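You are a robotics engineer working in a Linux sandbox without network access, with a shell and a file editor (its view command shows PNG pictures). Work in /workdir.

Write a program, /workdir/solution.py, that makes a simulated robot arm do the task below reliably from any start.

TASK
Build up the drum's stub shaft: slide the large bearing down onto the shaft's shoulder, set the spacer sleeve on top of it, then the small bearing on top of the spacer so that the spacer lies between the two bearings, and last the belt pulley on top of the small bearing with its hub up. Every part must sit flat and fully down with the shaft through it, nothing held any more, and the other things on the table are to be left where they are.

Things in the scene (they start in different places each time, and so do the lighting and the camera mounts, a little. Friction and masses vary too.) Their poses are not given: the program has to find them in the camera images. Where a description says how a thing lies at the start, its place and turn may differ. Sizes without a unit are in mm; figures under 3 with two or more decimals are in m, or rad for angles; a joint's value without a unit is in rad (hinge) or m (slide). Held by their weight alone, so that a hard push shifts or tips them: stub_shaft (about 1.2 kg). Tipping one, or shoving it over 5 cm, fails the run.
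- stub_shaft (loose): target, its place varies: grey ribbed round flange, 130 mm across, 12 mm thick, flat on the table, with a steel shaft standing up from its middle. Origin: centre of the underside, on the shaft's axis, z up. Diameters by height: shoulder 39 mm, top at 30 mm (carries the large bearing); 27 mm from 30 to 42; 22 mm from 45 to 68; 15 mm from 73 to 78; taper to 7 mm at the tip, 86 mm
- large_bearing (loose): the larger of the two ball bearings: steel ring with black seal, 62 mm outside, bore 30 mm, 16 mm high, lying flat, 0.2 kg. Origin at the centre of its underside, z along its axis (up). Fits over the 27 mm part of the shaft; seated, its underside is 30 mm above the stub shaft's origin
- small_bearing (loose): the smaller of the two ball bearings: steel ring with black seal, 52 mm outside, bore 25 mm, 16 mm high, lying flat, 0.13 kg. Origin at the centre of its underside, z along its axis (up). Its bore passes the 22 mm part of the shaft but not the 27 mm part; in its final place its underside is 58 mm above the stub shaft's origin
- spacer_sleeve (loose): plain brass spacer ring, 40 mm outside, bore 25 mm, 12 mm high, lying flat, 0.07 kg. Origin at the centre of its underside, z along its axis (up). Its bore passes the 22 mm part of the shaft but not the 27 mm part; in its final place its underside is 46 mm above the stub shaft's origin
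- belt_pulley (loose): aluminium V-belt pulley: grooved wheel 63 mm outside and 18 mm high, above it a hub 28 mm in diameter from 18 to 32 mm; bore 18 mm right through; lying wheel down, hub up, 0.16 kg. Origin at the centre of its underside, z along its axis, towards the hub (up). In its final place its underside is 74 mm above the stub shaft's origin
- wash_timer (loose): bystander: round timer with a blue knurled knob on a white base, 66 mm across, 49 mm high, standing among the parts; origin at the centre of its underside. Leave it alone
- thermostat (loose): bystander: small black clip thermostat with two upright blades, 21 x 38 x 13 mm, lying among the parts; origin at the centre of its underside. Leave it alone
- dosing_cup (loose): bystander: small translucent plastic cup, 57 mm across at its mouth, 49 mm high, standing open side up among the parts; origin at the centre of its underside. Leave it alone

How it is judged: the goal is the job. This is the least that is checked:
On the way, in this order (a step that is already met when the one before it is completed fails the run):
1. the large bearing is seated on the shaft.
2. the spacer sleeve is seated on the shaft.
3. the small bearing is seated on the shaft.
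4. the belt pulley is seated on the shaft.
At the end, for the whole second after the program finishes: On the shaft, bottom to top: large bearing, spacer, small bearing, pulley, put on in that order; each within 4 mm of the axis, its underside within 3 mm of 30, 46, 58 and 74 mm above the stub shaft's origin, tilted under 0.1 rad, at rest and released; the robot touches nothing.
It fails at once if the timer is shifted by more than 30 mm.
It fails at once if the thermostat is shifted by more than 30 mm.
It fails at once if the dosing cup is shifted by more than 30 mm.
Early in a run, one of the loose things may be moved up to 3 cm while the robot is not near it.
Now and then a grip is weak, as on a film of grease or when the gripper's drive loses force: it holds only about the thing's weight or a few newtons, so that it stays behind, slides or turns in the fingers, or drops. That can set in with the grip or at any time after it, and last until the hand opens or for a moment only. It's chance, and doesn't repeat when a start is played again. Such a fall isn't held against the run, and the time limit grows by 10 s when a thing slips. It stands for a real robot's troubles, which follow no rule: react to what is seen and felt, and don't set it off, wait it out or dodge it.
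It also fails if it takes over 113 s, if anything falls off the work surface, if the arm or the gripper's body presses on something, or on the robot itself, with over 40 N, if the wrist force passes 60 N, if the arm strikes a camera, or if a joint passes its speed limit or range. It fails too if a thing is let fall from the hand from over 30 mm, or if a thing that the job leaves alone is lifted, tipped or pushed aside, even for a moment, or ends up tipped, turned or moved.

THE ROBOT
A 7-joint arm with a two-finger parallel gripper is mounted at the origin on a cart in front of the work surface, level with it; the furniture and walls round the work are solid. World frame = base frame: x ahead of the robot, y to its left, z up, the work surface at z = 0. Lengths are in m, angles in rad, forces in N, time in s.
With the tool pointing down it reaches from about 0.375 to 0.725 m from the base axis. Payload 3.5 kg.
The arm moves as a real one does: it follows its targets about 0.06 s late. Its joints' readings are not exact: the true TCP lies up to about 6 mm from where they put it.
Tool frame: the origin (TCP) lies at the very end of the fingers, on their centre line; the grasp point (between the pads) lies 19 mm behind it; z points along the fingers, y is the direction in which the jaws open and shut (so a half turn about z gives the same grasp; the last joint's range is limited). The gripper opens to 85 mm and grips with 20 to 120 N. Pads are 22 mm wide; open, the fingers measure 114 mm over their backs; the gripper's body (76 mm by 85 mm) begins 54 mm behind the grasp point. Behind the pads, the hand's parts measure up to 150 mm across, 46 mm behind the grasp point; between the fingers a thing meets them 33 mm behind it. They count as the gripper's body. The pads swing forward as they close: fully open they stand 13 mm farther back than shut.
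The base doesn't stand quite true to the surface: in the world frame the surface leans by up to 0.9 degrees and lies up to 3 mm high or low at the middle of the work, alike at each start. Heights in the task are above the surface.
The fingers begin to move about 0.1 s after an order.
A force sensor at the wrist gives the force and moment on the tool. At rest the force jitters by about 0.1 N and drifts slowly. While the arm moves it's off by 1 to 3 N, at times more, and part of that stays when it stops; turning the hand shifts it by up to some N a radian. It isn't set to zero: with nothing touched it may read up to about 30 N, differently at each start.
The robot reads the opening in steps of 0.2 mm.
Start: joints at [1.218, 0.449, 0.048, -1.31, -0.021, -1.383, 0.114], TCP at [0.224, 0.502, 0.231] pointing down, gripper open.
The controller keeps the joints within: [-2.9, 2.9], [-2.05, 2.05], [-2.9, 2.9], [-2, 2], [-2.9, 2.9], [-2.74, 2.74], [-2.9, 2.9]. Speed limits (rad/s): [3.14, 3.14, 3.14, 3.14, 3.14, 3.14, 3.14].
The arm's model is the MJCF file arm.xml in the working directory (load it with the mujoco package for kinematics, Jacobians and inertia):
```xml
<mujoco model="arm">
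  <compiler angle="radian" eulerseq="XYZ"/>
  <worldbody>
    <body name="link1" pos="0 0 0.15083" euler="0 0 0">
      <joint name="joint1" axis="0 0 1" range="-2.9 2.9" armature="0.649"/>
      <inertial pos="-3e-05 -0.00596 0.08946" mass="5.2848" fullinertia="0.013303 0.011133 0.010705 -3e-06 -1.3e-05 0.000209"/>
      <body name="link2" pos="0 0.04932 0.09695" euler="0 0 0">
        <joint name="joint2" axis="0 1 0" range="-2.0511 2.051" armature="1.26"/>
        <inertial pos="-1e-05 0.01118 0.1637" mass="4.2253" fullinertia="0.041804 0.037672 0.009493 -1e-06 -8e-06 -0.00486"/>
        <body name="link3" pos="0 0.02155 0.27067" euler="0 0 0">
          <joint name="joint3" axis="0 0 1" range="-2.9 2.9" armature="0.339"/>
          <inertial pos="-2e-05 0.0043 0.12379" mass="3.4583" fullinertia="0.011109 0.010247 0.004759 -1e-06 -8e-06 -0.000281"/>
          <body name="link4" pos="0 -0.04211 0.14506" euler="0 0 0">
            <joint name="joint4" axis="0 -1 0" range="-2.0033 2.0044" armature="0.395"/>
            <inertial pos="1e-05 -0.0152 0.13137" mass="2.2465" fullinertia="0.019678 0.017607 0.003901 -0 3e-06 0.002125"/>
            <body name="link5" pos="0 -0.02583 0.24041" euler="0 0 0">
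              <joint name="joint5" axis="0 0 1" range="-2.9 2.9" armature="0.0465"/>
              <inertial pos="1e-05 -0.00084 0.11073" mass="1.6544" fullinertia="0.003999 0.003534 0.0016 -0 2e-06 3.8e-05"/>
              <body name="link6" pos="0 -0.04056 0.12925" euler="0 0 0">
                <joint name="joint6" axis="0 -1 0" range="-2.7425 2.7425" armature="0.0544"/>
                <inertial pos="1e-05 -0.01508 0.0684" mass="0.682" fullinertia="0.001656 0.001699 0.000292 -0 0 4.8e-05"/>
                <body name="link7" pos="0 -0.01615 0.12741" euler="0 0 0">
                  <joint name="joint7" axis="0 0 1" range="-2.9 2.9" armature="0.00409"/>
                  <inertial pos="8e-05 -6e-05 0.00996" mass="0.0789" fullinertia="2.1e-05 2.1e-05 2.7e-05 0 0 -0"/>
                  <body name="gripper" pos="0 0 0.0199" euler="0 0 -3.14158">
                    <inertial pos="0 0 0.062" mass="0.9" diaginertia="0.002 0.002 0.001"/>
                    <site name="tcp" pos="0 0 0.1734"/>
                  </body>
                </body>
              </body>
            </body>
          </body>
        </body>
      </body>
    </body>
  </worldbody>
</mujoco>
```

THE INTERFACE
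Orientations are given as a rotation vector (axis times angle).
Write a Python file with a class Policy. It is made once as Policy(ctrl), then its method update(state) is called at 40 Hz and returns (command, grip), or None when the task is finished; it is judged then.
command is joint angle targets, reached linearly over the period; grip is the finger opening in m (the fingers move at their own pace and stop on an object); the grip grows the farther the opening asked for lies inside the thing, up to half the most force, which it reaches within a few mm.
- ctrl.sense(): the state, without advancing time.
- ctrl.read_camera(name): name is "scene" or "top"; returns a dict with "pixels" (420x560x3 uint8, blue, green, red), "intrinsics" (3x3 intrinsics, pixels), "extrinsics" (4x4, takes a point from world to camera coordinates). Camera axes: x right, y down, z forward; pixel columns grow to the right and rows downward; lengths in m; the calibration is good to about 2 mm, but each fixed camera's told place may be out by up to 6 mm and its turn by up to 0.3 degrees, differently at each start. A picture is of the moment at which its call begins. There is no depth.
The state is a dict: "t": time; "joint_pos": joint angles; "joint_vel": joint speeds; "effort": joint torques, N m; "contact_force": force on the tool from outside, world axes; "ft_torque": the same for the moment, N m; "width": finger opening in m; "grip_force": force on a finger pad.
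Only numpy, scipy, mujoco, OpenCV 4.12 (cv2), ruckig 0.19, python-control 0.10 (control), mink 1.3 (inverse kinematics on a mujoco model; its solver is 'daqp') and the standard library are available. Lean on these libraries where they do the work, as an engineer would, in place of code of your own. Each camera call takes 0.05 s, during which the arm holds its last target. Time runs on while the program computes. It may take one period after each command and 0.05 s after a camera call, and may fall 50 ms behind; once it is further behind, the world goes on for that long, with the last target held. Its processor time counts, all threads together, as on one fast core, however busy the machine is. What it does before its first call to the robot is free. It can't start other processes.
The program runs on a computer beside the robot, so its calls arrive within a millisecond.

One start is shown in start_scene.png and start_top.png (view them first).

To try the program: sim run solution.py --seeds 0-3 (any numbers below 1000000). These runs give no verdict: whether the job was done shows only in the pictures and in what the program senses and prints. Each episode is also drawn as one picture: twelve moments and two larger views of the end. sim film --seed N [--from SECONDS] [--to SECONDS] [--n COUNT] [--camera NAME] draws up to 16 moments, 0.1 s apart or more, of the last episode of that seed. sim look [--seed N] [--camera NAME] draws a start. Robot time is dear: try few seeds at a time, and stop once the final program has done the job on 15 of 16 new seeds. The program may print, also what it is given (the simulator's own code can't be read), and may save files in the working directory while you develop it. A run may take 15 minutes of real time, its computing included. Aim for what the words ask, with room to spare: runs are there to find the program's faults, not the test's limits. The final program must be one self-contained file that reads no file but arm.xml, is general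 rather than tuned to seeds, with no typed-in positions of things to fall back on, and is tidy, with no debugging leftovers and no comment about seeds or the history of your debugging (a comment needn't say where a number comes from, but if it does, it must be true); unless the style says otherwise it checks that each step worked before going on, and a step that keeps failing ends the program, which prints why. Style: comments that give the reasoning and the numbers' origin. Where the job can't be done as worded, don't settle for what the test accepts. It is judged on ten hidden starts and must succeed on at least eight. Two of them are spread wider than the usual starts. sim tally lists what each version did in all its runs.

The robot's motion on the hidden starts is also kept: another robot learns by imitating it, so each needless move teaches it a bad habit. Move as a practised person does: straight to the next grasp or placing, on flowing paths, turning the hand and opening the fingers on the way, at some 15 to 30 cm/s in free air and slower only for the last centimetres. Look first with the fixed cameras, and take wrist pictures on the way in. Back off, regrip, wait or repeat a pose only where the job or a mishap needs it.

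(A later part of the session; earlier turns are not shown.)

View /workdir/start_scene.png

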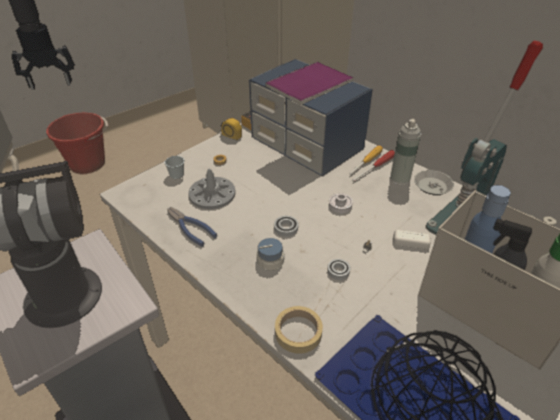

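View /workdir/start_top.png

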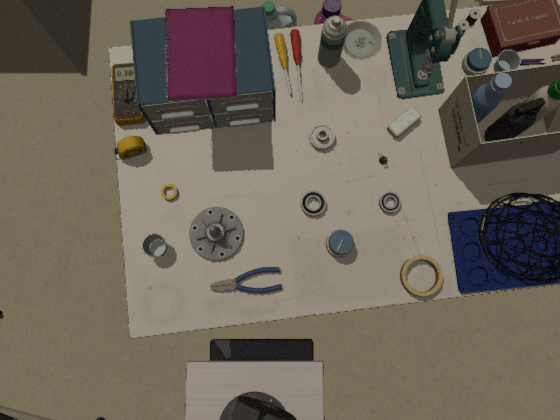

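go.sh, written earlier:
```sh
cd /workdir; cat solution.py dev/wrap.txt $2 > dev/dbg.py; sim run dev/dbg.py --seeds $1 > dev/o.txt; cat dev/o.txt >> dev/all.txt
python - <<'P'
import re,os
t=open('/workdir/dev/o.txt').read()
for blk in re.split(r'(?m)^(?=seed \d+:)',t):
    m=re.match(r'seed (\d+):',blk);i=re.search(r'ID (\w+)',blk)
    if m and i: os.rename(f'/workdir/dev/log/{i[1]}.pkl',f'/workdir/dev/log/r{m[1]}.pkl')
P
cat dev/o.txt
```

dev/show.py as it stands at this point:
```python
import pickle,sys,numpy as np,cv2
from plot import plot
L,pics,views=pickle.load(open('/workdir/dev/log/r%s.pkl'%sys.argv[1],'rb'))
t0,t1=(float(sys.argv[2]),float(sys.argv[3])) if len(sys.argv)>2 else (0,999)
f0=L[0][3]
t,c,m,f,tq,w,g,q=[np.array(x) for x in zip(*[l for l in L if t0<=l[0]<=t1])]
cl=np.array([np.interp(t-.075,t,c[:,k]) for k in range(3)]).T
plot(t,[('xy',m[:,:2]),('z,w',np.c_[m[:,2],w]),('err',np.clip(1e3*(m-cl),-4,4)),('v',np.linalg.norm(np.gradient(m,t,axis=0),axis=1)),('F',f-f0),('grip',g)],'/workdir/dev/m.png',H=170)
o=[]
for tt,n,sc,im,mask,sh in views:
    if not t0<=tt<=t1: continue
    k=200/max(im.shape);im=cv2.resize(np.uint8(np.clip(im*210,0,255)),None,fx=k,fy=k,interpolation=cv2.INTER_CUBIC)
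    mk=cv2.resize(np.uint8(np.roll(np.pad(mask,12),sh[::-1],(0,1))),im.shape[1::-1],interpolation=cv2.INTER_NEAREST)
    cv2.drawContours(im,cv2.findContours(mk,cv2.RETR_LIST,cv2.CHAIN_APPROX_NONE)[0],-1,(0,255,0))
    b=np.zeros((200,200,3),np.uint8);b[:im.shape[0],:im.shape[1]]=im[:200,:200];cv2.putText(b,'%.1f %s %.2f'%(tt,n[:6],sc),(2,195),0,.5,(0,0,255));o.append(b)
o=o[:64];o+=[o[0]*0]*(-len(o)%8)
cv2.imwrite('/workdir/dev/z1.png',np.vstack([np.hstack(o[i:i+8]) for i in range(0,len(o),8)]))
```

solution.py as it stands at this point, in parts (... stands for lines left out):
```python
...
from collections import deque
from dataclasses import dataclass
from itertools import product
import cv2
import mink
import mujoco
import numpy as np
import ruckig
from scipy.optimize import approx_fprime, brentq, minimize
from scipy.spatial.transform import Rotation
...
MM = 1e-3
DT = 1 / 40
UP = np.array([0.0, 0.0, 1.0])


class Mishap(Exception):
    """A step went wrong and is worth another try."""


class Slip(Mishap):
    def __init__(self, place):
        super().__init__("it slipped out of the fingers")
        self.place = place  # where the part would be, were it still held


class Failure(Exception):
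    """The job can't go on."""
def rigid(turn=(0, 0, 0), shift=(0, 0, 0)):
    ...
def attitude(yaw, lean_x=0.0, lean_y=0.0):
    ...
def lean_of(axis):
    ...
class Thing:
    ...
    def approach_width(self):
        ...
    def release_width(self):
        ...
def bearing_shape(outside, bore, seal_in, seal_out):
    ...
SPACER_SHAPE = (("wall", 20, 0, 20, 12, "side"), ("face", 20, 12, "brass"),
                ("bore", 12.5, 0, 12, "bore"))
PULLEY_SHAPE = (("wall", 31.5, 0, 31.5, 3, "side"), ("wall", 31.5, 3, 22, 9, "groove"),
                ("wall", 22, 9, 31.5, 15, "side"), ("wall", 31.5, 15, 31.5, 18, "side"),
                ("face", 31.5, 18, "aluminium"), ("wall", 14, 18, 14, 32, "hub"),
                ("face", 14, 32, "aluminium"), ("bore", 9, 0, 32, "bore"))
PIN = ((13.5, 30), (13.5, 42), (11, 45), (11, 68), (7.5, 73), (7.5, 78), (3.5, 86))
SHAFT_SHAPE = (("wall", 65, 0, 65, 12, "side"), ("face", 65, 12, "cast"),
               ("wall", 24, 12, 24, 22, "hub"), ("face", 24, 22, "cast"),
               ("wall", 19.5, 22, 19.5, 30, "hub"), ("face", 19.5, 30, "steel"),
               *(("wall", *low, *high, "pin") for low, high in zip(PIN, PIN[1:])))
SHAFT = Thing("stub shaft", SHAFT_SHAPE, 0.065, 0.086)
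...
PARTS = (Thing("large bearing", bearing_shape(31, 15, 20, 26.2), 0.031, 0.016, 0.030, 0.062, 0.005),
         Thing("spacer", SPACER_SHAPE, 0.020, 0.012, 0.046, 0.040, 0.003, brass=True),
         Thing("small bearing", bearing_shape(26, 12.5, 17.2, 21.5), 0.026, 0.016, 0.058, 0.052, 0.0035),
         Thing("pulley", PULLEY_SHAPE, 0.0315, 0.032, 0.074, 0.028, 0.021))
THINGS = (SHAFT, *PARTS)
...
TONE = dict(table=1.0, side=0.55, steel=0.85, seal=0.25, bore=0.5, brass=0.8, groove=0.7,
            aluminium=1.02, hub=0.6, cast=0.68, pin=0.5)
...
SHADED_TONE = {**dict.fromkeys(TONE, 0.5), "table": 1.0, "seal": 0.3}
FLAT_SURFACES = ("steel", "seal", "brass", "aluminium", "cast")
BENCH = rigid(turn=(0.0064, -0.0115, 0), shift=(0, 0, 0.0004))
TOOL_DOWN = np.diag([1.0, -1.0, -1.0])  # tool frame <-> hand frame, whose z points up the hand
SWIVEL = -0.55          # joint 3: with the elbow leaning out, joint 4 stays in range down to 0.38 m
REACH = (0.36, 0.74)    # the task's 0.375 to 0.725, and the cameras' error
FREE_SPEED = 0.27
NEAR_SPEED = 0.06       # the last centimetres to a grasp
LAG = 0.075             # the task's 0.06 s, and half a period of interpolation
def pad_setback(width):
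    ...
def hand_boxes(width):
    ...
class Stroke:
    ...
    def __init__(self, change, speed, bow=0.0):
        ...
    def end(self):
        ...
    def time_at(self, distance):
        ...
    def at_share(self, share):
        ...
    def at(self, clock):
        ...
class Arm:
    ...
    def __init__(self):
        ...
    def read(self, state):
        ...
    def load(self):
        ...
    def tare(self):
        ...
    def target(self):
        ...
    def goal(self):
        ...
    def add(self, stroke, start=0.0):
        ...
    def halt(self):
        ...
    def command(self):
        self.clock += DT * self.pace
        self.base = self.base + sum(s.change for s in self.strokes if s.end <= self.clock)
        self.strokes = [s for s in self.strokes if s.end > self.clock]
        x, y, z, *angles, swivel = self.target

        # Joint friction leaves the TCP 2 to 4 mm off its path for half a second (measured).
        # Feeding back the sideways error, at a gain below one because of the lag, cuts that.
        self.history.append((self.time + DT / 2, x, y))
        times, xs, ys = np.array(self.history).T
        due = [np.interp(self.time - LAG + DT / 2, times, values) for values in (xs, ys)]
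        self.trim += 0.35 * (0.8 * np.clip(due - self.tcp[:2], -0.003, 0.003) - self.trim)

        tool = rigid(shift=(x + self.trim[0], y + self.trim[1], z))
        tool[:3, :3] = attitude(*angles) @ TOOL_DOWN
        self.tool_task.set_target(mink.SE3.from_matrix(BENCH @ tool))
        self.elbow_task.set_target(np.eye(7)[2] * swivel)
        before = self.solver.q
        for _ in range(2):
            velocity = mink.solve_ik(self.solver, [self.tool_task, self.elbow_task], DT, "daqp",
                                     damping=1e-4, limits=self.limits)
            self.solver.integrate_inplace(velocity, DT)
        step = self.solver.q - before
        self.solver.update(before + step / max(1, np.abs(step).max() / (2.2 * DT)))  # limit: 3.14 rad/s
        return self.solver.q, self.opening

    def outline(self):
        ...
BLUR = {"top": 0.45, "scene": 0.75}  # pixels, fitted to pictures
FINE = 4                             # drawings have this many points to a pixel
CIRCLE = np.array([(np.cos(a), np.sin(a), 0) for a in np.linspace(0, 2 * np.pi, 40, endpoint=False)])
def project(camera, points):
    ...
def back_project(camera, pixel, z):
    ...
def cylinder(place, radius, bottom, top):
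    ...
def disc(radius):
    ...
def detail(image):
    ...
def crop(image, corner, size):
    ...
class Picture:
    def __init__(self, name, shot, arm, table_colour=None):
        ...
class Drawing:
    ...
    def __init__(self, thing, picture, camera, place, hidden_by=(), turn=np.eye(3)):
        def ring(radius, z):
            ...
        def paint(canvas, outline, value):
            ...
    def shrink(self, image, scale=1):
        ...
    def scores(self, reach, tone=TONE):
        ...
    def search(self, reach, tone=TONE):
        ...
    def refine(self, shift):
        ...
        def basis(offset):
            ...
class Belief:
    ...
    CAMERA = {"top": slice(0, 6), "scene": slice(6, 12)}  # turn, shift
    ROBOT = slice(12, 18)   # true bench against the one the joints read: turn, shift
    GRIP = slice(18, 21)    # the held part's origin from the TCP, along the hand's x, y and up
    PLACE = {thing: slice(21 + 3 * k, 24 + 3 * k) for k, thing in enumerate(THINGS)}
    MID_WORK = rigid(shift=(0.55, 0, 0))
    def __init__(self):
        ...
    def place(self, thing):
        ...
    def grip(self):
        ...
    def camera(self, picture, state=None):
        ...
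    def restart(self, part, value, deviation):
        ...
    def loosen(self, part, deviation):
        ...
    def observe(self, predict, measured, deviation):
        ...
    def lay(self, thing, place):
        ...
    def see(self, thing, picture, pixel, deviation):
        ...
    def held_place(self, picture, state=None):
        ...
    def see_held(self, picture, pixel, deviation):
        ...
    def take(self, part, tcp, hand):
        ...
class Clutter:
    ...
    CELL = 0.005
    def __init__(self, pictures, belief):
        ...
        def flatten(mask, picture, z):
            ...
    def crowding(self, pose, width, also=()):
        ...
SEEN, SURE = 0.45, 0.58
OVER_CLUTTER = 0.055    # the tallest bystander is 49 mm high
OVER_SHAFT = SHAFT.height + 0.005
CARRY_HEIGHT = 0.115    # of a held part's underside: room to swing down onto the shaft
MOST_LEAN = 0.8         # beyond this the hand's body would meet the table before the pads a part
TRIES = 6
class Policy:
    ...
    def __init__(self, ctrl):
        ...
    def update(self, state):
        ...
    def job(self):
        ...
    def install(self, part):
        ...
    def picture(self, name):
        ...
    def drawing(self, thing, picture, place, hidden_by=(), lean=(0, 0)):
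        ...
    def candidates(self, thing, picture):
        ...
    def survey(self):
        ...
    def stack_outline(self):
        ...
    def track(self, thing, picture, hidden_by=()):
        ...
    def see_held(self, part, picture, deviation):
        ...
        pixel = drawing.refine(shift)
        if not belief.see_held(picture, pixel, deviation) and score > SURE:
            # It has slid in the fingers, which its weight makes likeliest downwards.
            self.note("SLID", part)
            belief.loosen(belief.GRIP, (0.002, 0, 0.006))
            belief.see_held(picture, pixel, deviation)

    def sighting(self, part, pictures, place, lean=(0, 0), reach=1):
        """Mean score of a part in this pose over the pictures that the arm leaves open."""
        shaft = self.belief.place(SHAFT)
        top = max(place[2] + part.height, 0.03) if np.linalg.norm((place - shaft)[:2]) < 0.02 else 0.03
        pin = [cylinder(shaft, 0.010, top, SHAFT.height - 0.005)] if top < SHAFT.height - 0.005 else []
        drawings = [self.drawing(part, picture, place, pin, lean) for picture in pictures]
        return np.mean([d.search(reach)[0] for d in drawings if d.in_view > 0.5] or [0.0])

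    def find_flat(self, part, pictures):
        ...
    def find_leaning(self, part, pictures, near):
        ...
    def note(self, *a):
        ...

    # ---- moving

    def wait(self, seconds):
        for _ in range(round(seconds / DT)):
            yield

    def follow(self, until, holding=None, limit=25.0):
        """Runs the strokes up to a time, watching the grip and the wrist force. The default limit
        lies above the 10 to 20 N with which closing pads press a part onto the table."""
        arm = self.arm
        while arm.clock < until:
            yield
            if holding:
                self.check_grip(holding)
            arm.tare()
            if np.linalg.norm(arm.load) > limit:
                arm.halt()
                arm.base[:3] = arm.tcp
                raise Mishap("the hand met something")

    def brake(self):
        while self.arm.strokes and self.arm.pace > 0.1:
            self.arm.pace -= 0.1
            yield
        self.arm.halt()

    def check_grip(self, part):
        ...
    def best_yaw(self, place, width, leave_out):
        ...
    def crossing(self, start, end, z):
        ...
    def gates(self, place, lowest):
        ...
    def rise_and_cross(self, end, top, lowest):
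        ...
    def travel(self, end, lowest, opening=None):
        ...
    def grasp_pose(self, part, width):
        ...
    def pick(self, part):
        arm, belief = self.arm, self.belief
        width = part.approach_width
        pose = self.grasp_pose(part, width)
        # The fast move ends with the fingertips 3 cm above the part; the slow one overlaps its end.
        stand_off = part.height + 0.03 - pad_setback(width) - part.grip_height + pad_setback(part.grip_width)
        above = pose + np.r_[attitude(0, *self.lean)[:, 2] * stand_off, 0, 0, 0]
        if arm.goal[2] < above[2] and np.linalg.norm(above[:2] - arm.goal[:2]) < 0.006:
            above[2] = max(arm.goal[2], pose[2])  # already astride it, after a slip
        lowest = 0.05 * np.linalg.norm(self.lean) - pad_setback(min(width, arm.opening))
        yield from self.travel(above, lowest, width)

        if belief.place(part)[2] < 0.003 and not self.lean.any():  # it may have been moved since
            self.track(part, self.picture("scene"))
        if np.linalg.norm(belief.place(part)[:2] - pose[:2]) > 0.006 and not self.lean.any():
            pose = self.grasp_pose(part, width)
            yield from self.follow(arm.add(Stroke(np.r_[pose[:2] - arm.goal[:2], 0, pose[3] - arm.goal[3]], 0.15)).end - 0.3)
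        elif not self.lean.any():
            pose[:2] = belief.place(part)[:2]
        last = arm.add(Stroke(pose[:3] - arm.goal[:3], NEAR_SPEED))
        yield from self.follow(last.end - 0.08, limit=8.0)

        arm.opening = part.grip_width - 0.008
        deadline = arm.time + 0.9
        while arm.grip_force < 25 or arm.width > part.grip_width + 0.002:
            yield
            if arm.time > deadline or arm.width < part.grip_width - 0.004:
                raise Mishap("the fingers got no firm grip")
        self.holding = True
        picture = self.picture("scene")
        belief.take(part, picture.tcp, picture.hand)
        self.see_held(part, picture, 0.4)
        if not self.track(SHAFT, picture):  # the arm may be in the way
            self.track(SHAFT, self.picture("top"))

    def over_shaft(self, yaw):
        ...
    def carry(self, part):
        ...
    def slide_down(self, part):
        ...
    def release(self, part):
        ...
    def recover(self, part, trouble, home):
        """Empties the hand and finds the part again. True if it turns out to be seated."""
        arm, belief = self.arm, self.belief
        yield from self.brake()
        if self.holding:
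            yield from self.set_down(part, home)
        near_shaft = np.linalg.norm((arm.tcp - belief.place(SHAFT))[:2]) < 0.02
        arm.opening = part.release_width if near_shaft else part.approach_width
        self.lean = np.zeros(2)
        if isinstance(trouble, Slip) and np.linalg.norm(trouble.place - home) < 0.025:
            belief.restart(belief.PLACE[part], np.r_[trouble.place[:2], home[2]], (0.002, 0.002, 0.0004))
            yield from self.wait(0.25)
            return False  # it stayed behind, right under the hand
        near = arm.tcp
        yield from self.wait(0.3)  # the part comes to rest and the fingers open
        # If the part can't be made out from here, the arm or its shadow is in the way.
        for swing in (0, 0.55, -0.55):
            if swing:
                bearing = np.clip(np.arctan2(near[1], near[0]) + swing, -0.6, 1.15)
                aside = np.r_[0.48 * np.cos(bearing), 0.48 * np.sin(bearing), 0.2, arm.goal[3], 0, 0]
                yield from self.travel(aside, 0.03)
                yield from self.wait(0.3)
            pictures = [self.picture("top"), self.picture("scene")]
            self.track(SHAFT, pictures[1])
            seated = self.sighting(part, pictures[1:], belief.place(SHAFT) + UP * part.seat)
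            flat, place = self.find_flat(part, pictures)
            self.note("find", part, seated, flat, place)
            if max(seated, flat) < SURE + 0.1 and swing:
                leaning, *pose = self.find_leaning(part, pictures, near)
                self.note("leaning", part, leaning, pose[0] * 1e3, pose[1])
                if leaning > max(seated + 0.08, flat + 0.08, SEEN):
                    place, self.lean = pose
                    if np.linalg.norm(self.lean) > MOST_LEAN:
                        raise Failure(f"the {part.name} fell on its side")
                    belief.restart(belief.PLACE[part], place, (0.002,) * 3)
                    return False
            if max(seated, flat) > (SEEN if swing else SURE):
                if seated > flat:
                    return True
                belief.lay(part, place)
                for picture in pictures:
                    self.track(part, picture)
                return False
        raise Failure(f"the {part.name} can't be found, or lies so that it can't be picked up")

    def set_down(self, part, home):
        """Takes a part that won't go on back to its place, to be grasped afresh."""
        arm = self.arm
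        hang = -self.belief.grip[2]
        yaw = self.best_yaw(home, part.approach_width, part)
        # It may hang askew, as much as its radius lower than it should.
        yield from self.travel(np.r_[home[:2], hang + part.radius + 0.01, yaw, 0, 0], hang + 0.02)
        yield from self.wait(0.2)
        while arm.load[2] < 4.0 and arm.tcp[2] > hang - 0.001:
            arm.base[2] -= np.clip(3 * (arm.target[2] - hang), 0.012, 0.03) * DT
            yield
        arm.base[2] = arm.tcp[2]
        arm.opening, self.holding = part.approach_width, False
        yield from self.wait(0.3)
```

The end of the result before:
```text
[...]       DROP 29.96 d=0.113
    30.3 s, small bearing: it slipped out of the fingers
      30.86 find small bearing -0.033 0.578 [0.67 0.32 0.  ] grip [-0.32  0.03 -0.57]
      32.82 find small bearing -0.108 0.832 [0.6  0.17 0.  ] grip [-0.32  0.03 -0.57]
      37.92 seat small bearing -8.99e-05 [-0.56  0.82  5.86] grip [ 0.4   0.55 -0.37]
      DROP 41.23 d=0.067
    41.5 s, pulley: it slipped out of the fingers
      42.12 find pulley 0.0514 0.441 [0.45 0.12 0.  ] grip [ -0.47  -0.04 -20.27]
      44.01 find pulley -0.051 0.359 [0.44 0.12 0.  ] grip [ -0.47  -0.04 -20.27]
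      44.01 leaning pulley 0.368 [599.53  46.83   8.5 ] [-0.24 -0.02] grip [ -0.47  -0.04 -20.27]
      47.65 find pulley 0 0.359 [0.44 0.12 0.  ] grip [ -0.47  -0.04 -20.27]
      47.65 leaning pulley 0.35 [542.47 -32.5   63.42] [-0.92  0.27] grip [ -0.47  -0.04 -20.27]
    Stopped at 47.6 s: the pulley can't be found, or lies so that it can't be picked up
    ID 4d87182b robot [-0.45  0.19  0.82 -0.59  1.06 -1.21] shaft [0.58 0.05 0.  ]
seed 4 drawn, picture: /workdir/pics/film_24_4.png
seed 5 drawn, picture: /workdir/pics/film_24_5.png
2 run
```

```bash
cd /workdir; cat > dev/pics.py <<'E'
import pickle,sys,numpy as np,cv2
# crops of the program's own pictures round a point: seed x y t0 t1 [half]
L,pics,views=pickle.load(open('/workdir/dev/log/r%s.pkl'%sys.argv[1],'rb'))
x,y,t0,t1=map(float,sys.argv[2:6]);h=int(sys.argv[6]) if len(sys.argv)>6 else 60;o=[]
for n,st,c,_ in pics:
    if t0<=st['t']<=t1:
        p=np.array(c['intrinsics'])@(np.array(c['extrinsics'])@[x,y,.04,1])[:3]
        im=cv2.resize(cv2.getRectSubPix(c['pixels'],(2*h,2*h),tuple(np.round(p[:2]/p[2])+.5)),(420,420),interpolation=cv2.INTER_CUBIC)
        im=cv2.convertScaleAbs(im,alpha=1.25);cv2.putText(im,'%.1f'%st['t'],(2,15),0,.6,(0,0,255));o.append(im)
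o=o[:16];o+=[o[0]*0]*(-len(o)%4)
cv2.imwrite('/workdir/dev/z2.png',np.vstack([np.hstack(o[i:i+4]) for i in range(0,len(o),4)]))
E
python dev/pics.py 5 .58 .05 41 50; cp dev/z2.png dev/z3.png; python dev/pics.py 4 .53 -.1 39 50; grep -A32 'DROP 5.72' dev/o.txt; grep -A9 'DROP 38.36' dev/o.txt; python dev/show.py 4 5 26
```

View /workdir/dev/z3.png

View /workdir/dev/z2.png

View /workdir/dev/m.png

```text
      DROP 5.72 d=0.082
    6.0 s, large bearing: it slipped out of the fingers
      6.62 track stub shaft scene 0.672 [0 0] 1 grip [-0.51  0.02 -0.23]
      6.62 find large bearing 0.041 0.879 [ 0.6  -0.17  0.  ] grip [-0.51  0.02 -0.24]
      6.62 track large bearing top 0 [-18 -18] 0.0629 grip [-0.51  0.02 -0.24]
      6.62 track large bearing scene 0.879 [0 0] 1 grip [-0.51  0.02 -0.24]
      7.95 track large bearing scene 0.78 [0 0] 0.885 grip [-0.49  0.02 -0.24]
      9.03 held large bearing scene 0.803 [0.5  0.18] 0.35 grip [0.07 0.   0.3 ]
      9.03 track stub shaft scene 0.699 [0 0] 0.994 grip [ 1.7  -0.03  0.25]
      10.60 held large bearing scene 0.783 [-1.56 -0.49] 0.68 grip [ 1.7  -0.03  0.25]
      10.60 track stub shaft scene 0.659 [0 0] 0.976 grip [5.78 0.42 0.33]
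      12.65 seat large bearing 7.82e-05 [0.34 0.43 7.32] grip [5.78 0.42 0.33]
      12.68 track spacer top 0.852 [0 0] 1 grip [5.78 0.42 0.33]
      12.72 track spacer scene 0.723 [ 0 -1] 1 grip [5.79 0.42 0.33]
      14.12 track spacer scene 0.716 [0 0] 1 grip [5.79 0.42 0.33]
      15.20 held spacer scene 0.726 [-0.   -0.21] 0.508 grip [-0.11  0.   -1.87]
      15.20 track stub shaft scene 0 [-18 -18] 0.146 grip [ 0.09  0.   -1.78]
      15.25 track stub shaft top 0 [-18 -18] 0.179 grip [ 0.09  0.   -1.78]
      DROP 15.97 d=0.137
    16.3 s, spacer: it slipped out of the fingers
      16.88 track stub shaft scene 0.67 [0 0] 0.711 grip [ 0.09  0.   -1.78]
      16.88 find spacer -0.0164 0.782 [ 0.43 -0.24  0.  ] grip [ 0.09  0.   -1.78]
      16.88 track spacer top 0.832 [0 0] 1 grip [ 0.09  0.   -1.78]
      16.88 track spacer scene 0.728 [ 0 -1] 1 grip [ 0.1   0.   -1.78]
      17.90 track spacer scene 0.716 [0 0] 1 grip [ 0.1   0.   -1.78]
      18.98 held spacer scene 0.729 [ 0.14 -0.18] 0.512 grip [ 0.02  0.   -1.88]
      18.98 track stub shaft scene 0 [-18 -18] 0.074 grip [ 0.12 -0.02 -1.8 ]
      19.02 track stub shaft top 0 [-18 -18] 0.2 grip [ 0.12 -0.02 -1.8 ]
    19.4 s, spacer: it slipped out of the fingers
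      20.43 track spacer scene 0.695 [0 0] 1 grip [ 0.12 -0.02 -1.8 ]
      21.50 held spacer scene 0.727 [ 0.02 -0.16] 0.501 grip [-0.09  0.   -1.66]
      21.50 track stub shaft scene 0 [-18 -18] 0.0715 grip [ 0.05 -0.   -1.61]
      21.55 track stub shaft top 0 [-18 -18] 0.208 grip [ 0.05 -0.   -1.61]
      DROP 38.36 d=0.050
    38.7 s, pulley: it slipped out of the fingers
      39.26 track stub shaft scene 0.733 [0 0] 0.686 grip [ -0.29   0.   -20.58]
      39.26 find pulley 0.188 0.613 [ 0.57 -0.06  0.  ] grip [ -0.29   0.   -20.58]
      39.26 track pulley top 0 [-18 -18] 0 grip [ -0.29   0.   -20.58]
      39.26 track pulley scene 0 [-18 -18] 0.0672 grip [ -0.29   0.   -20.58]
      40.12 track pulley scene 0 [-18 -18] 0.0672 grip [ -0.29   0.   -20.58]
    41.2 s, pulley: the fingers got no firm grip
      41.60 track stub shaft scene 0.706 [0 0] 0.673 grip [ -0.29   0.   -20.58]
      41.60 find pulley 0 0.339 [0.58 0.21 0.  ] grip [ -0.29   0.   -20.58]
```

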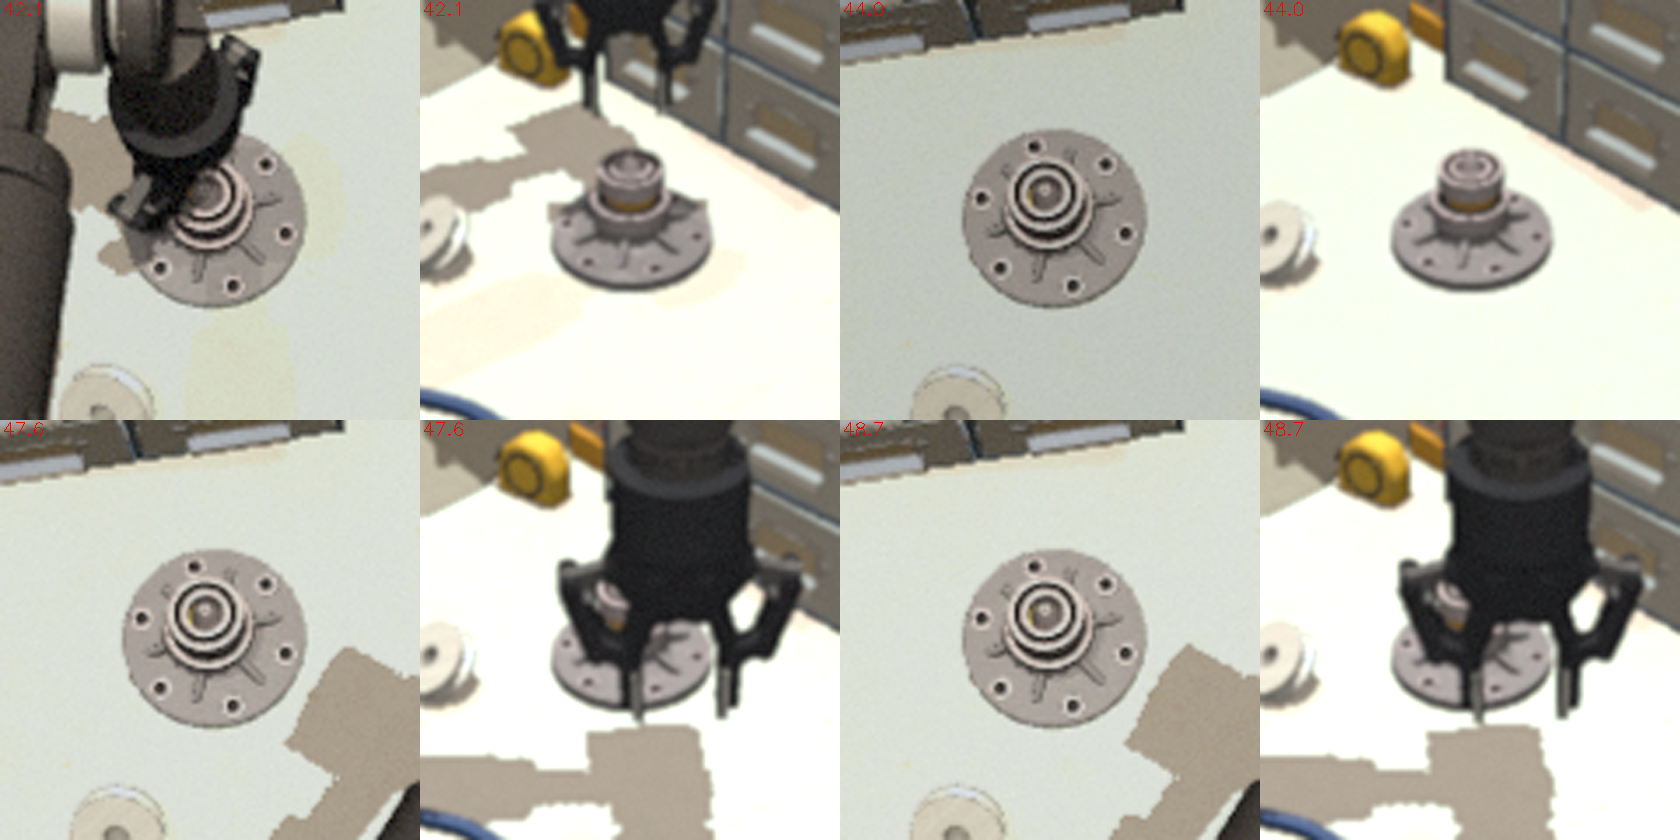

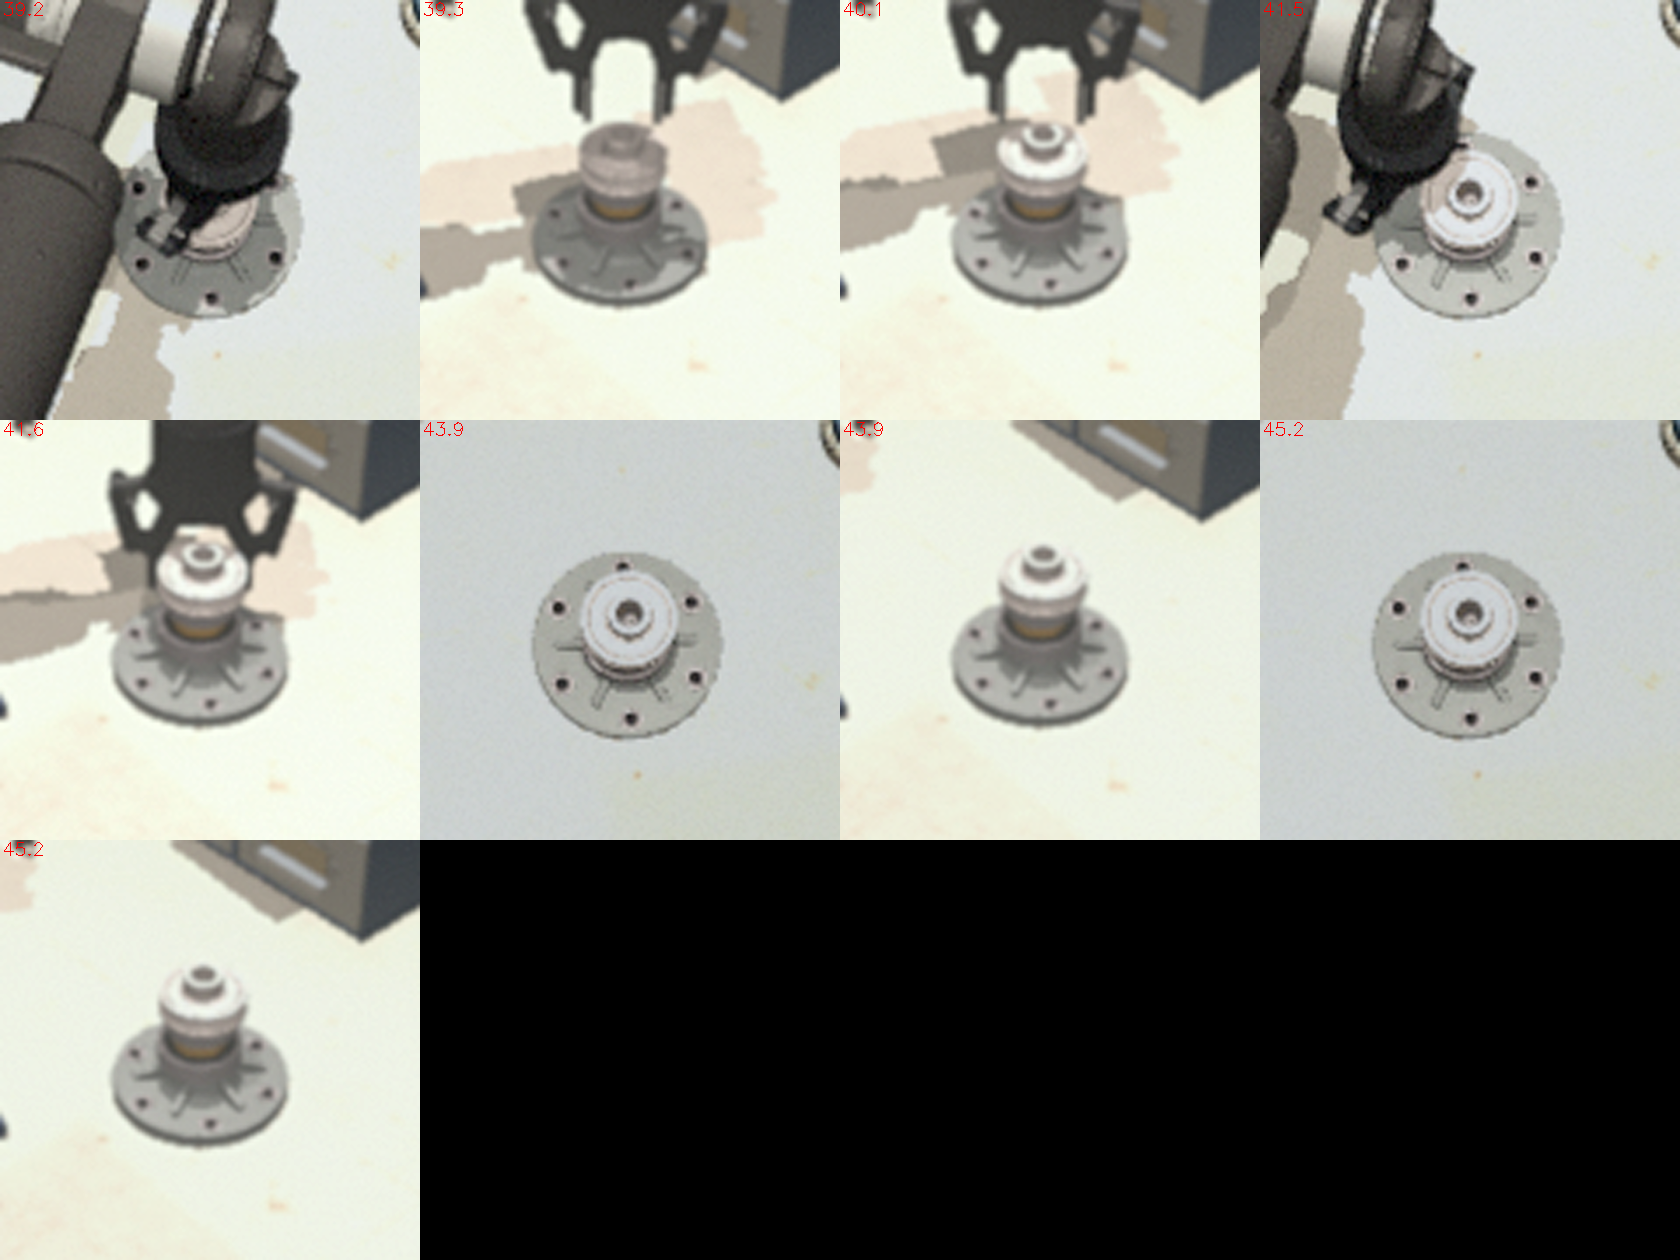

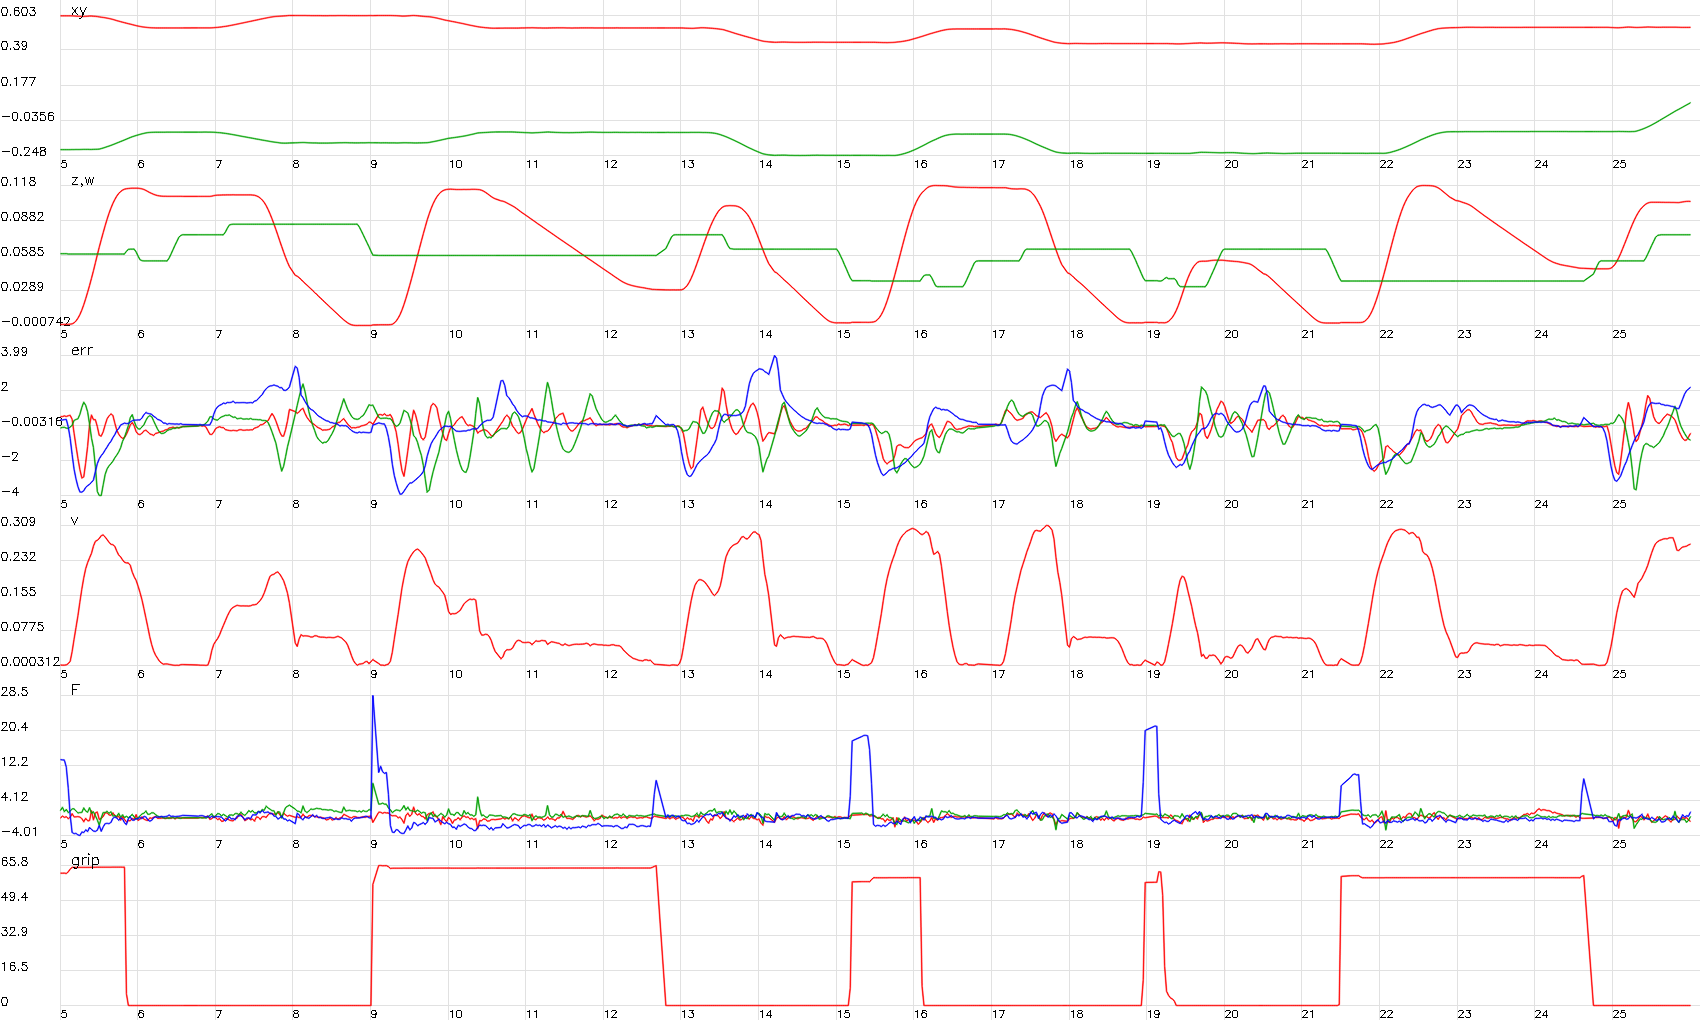

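```bash
cd /workdir; python - <<'E'
s=open('solution.py').read()
def rep(a,b):
    global s
    assert s.count(a)==1,(s.count(a),a)
    s=s.replace(a,b)
def between(a,b,new):
    global s
    i=s.index(a);j=s.index(b,i);s=s[:i]+new+s[j:]
rep("(0.8 * np.clip(due","(0.4 * np.clip(due")
between("    def sighting(","    def note(",'''    def sighting(self, part, pictures, place, lean=(0, 0), reach=0):
        """Mean score of a part in this pose, over the pictures in which it would show."""
        shaft, scores = self.belief.place(SHAFT), []
        for picture in pictures:
            if np.linalg.norm((place - shaft)[:2]) < 0.02:  # on the shaft: only the tip is in front
                low = place[2] + part.height
                hidden_by = [cylinder(shaft, 0.008, low, SHAFT.height)] if low < SHAFT.height else []
            else:
                hidden_by = [piece for piece in (cylinder(shaft, 0.011, 0.03, SHAFT.height), *self.stack_outline())
                             if np.linalg.norm(piece.mean(0) - picture.eye) < np.linalg.norm(place - picture.eye)]
            drawing = self.drawing(part, picture, place, hidden_by, lean)
            if drawing.in_view > 0.5:
                scores.append(drawing.search(reach)[0])
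        # One view alone is more easily fooled.
        return np.mean(scores) - 0.12 * (len(scores) == 1) if scores else 0.0

    def find_flat(self, part, pictures):
        """(score, place) of the best sight of a part flat on the table, clear of the other things."""
        others = (SHAFT, *PARTS[len(self.stack) + 1:])
        places = [place for picture in pictures for place in self.candidates(part, picture)
                  if all(np.linalg.norm(place - self.belief.place(other)) > other.radius + part.radius - 0.004
                         for other in others)]
        return max(((self.sighting(part, pictures, place, reach=1), place) for place in places),
                   key=lambda found: found[0], default=(0.0, None))

    def find_raised(self, part, pictures, near):
        """(score, place, lean) of a part that fell on something, within 12 cm of near. For each
        lean, the top view's best match gives a ray, and the side view a height along it. The best
        of these, and the part's seat, are then tuned to both views."""
        cameras = [self.belief.camera(picture) for picture in pictures]
        leans = [(0.0, 0.0)] + [angle * CIRCLE[k, :2] for angle, step in ((0.25, 5), (0.5, 4), (0.75, 3))
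                                for k in range(0, len(CIRCLE), step)]
        ranked = []
        for lean in leans:
            top, side = (Drawing(part, picture, camera, np.r_[near[:2], 0.02], turn=attitude(0, *lean))
                         for picture, camera in zip(pictures, cameras))
            score, shift = top.search(50)
            ray = np.array([back_project(cameras[0], top.origin + shift, z) for z in np.arange(0, 0.095, 0.002)])
            columns, rows = np.clip(np.int32(np.round(project(cameras[1], ray) - side.origin)) + 90, 0, 180).T
            along = cv2.dilate(side.scores(90), disc(1))[rows, columns]
            ranked.append((score + along.max(), np.r_[ray[along.argmax()], lean]))
        guesses = [guess for _, guess in sorted(ranked, key=lambda item: -item[0])[:2]]
        guesses.append(np.r_[self.belief.place(SHAFT) + UP * part.seat, 0, 0])
        steps = np.vstack([np.zeros(5), np.diag([0.002, 0.002, 0.003, 0.12, 0.12])])
        best = min((minimize(lambda pose: -self.sighting(part, pictures, pose[:3], pose[3:]), guess,
                             method="Nelder-Mead", options=dict(initial_simplex=guess + steps, maxfev=80))
                    for guess in guesses), key=lambda result: result.fun)
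        return -best.fun, best.x[:3], best.x[3:]

''')
between("        near = arm.tcp\n","    def set_down(",'''        near = arm.tcp
        yield from self.wait(0.3)  # the part comes to rest and the fingers open
        # If the part can't be made out from here, the arm or its shadow is in the way. The arm then
        # swings left, away from both cameras' lines of sight, and if need be farther.
        for swing in (0, 0.55, 1.1):
            if swing:
                bearing = min(np.arctan2(near[1], near[0]) + swing, 1.15)  # no farther than it started
                aside = np.r_[0.48 * np.cos(bearing), 0.48 * np.sin(bearing), 0.2, arm.goal[3], 0, 0]
                yield from self.travel(aside, 0.03)
                yield from self.wait(0.3)
            pictures = [self.picture("top"), self.picture("scene")]
            self.track(SHAFT, pictures[1])
            seat = belief.place(SHAFT) + UP * part.seat
            flat, place = self.find_flat(part, pictures)
            self.note("find", part, flat, place)
            if swing and flat < SURE + 0.15:
                score, raised, lean = self.find_raised(part, pictures, near)
                self.note("raised", part, score, (raised - seat) * 1e3, lean)
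                # Five free figures fit a little better than two, hence the handicap.
                if score > max(flat + 0.08, SEEN):
                    # What isn't seated hangs on a step of the shaft, or lies beside it: 1 cm off.
                    if np.linalg.norm(raised - seat) < 0.005 and np.linalg.norm(lean) < 0.15:
                        return True
                    if np.linalg.norm(lean) > MOST_LEAN:
                        break
                    belief.restart(belief.PLACE[part], raised, (0.002,) * 3)
                    self.lean = lean
                    return False
            if flat > (SEEN if swing else SURE):
                belief.lay(part, place)
                for picture in pictures:
                    self.track(part, picture)
                return False
        raise Failure(f"the {part.name} can't be found, or lies so that it can't be picked up")

''')
between("    def follow(","    def brake(",'''    def follow(self, until, holding=None, limit=20.0):
        """Runs the strokes up to a time, watching the grip and the wrist force."""
        arm = self.arm
        least = np.linalg.norm(arm.load)  # closing pads press a part on the table with 10 to 25 N
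        while arm.clock < until:
            yield
            if holding:
                self.check_grip(holding)
            arm.tare()
            least = min(least, np.linalg.norm(arm.load))
            if np.linalg.norm(arm.load) > least + limit:
                arm.halt()
                arm.base[:3] = arm.tcp
                raise Mishap("the hand met something")

''')
rep('''        deadline = arm.time + 0.9
        while arm.grip_force < 25 or arm.width > part.grip_width + 0.002:
            yield
            if arm.time > deadline or arm.width < part.grip_width - 0.004:
                raise Mishap("the fingers got no firm grip")
''','''        deadline = arm.time + 0.6  # closing takes 0.3 s
        while arm.grip_force < 25 or arm.width > part.grip_width + 0.002:
            yield
            astride = abs(arm.width - part.grip_width) < 0.004
            if arm.time > deadline and astride:
                raise Slip(belief.place(part), "the grip is weak")
            if arm.time > deadline:
                raise Mishap(f"the fingers closed to {arm.width / MM:.0f} mm, so not on the part")
''')
rep('''    def __init__(self, place):
        super().__init__("it slipped out of the fingers")''','''    """The fingers lost the part, or hold it too weakly to lift it."""

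    def __init__(self, place, what="it slipped out of the fingers"):
        super().__init__(what)''')
open('solution.py','w').write(s)
E
bash dev/go.sh 6-11 | grep -vE ' (track|survey) ' | grep -vE 'held (spacer|small|pulley)'
```

```text
seed 6: ran (29.02 s, 0.42 s of it while the program computed)
  peaks (forces smoothed over 0.04 s; joint_speed as a share of its limit): {'wrist_N': 16.87, 'joint_speed': 0.23}
  printed:
      5.04 held large bearing scene 0.798 [-0.7  -0.11] 0.564 grip [ 0.24  0.   -0.5 ]
      6.74 held large bearing scene 0.749 [-0.44  0.5 ] 0.738 grip [ 0.49  0.01 -0.44]
      8.79 seat large bearing -0.000263 [-0.32  0.27  4.38] grip [-0.34  0.42 -0.75]
      14.37 seat spacer 3.47e-07 [0.19 0.16 3.57] grip [-1.4   0.21 -1.92]
      20.02 seat small bearing 0.000266 [-0.05  0.56  5.67] grip [ 1.5   0.16 -0.09]
      26.72 seat pulley -0.00033 [1.75 2.2  6.14] grip [  0.64  -0.06 -20.69]
    Done at 27.6 s: all four parts are seated
    ID d0795cc6 robot [-0.75 -0.14  2.4  -1.11  0.35  0.36] shaft [ 0.55 -0.01  0.  ]
seed 7: ran (30.3 s, 0.45 s of it while the program computed)
  peaks (forces smoothed over 0.04 s; joint_speed as a share of its limit): {'wrist_N': 20.87, 'joint_speed': 0.23}
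  printed:
      5.12 held large bearing scene 0.715 [-1.69 -0.46] 0.573 grip [0.19 0.   0.01]
      7.00 held large bearing scene 0.678 [-0.49  0.73] 0.753 grip [0.67 0.02 0.11]
      9.07 seat large bearing -0.000473 [-0.2   0.58  4.87] grip [ 1.45  0.46 -0.38]
      15.12 seat spacer 0.000177 [0.09 0.13 5.2 ] grip [-0.36  0.4  -2.14]
      22.12 seat small bearing -0.000389 [ 0.14 -0.09  4.29] grip [-0.27  0.34 -0.55]
      22.20 MOVED pulley [23.6   8.39  0.  ] grip [-0.27  0.34 -0.55]
      28.00 seat pulley -0.000161 [0.07 0.74 5.97] grip [  0.58  -0.01 -20.85]
    Done at 28.9 s: all four parts are seated
    ID a6ffb8b6 robot [ 1.27  0.32  0.93 -1.41  1.48 -3.33] shaft [ 0.6  -0.02  0.  ]
seed 8: ran (31.47 s, 0.42 s of it while the program computed)
  peaks (forces smoothed over 0.04 s; joint_speed as a share of its limit): {'wrist_N': 18.09, 'joint_speed': 0.28}
  printed:
      4.07 MOVED large bearing [15.75  3.99  0.  ] grip [0. 0. 0.]
      5.32 held large bearing scene 0.66 [-0.14 -0.42] 0.662 grip [-0.14  0.   -0.47]
      7.59 held large bearing scene 0.683 [-0.28  0.3 ] 0.745 grip [ 0.45  0.   -0.35]
      9.62 seat large bearing 0.000224 [-0.64  0.14  4.86] grip [ 1.    0.21 -0.52]
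      16.22 seat spacer 0.000672 [-0.34  0.59  5.25] grip [ 0.06 -0.02 -1.64]
      21.92 seat small bearing 0.000215 [-0.57  0.48  5.33] grip [-0.07 -0.31 -0.5 ]
      29.17 seat pulley 0.000102 [2.16 2.67 4.05] grip [  0.02   0.   -20.92]
    Done at 30.1 s: all four parts are seated
    ID 64b12d4b robot [-0.73 -0.22  0.58  0.04  0.1  -0.15] shaft [0.58 0.16 0.  ]
seed 9: ran (28.82 s, 0.42 s of it while the program computed)
  peaks (forces smoothed over 0.04 s; joint_speed as a share of its limit): {'wrist_N': 21.11, 'joint_speed': 0.28}
  printed:
      4.44 held large bearing scene 0.852 [-0.86 -0.18] 0.619 grip [ 0.05  0.   -0.35]
      5.94 held large bearing scene 0.618 [-0.28  0.19] 0.755 grip [ 0.3   0.01 -0.28]
      5.94 MOVED stub shaft [-13.29  19.54   0.  ] grip [ 0.2   0.28 -0.42]
      8.39 seat large bearing 0.000419 [-0.67  0.58  5.44] grip [ 0.2   0.28 -0.42]
      14.24 seat spacer 0.000855 [0.01 0.56 4.64] grip [ 2.14  0.17 -1.46]
      20.47 seat small bearing 7.3e-05 [-0.26  0.44  4.63] grip [ 0.21  0.48 -0.56]
      26.52 seat pulley -0.000285 [0.11 0.82 4.07] grip [  0.     0.   -20.97]
    Done at 27.4 s: all four parts are seated
    ID c91989a8 robot [ 1.29 -0.29  0.81 -1.24  0.85 -0.79] shaft [ 0.59  0.01 -0.  ]
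seed 10: ran (29.04 s, 0.42 s of it while the program computed)
  peaks (forces smoothed over 0.04 s; joint_speed as a share of its limit): {'wrist_N': 20.04, 'joint_speed': 0.22}
  printed:
      4.52 held large bearing scene 0.658 [-1.48 -0.15] 0.673 grip [ 0.24  0.   -0.46]
      5.82 held large bearing scene 0.694 [0.06 0.19] 0.766 grip [ 0.49  0.02 -0.44]
      7.87 seat large bearing -0.000152 [0.14 0.46 6.34] grip [ 0.32 -0.03 -0.61]
      13.79 seat spacer 0.00038 [0.08 0.43 6.08] grip [ 0.01  0.   -1.92]
      19.62 seat small bearing 5.65e-05 [0.23 0.38 6.26] grip [ 0.75  0.23 -0.35]
      19.64 MOVED pulley [-14.2  10.5   0. ] grip [ 0.75  0.23 -0.35]
      26.74 seat pulley -0.000575 [-0.09  1.17  5.98] grip [ -0.12  -0.   -20.82]
    Done at 27.6 s: all four parts are seated
    ID d87af861 robot [ 1.4   0.14  0.4  -1.1   1.11 -0.5 ] shaft [0.54 0.04 0.  ]
seed 11: ran (26.22 s, 0.54 s of it while the program computed)
  peaks (forces smoothed over 0.04 s; joint_speed as a share of its limit): {'wrist_N': 17.31, 'joint_speed': 0.39}
  printed:
      2.64 MOVED large bearing [  5.92 -20.75   0.  ] grip [0. 0. 0.]
      3.99 held large bearing scene 0.695 [-2.9  -0.13] 0.646 grip [ 0.52  0.   -0.05]
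      5.44 held large bearing scene 0.872 [ 0.06 -0.85] 0.674 grip [ 0.43  0.04 -0.04]
      7.44 seat large bearing 0.000525 [-0.06  0.51  7.68] grip [ 2.38 -0.03  0.34]
      13.67 seat spacer -0.000274 [-0.14  0.6   8.68] grip [ 0.89 -0.02 -1.99]
      18.94 seat small bearing -8.87e-05 [0.13 1.3  8.79] grip [ 0.18 -0.24 -0.67]
      23.92 seat pulley -0.000845 [1.3  2.29 9.77] grip [ -0.04   0.   -20.9 ]
    Done at 24.8 s: all four parts are seated
    ID 8037b195 robot [-0.43  1.16  0.9  -3.    1.83 -0.5 ] shaft [ 0.45 -0.1   0.  ]
seed 6 drawn, picture: /workdir/pics/film_30_6.png
seed 7 drawn, picture: /workdir/pics/film_30_7.png
seed 8 drawn, picture: /workdir/pics/film_30_8.png
seed 9 drawn, picture: /workdir/pics/film_30_9.png
seed 10 drawn, picture: /workdir/pics/film_30_10.png
seed 11 drawn, picture: /workdir/pics/film_30_11.png
6 run
```

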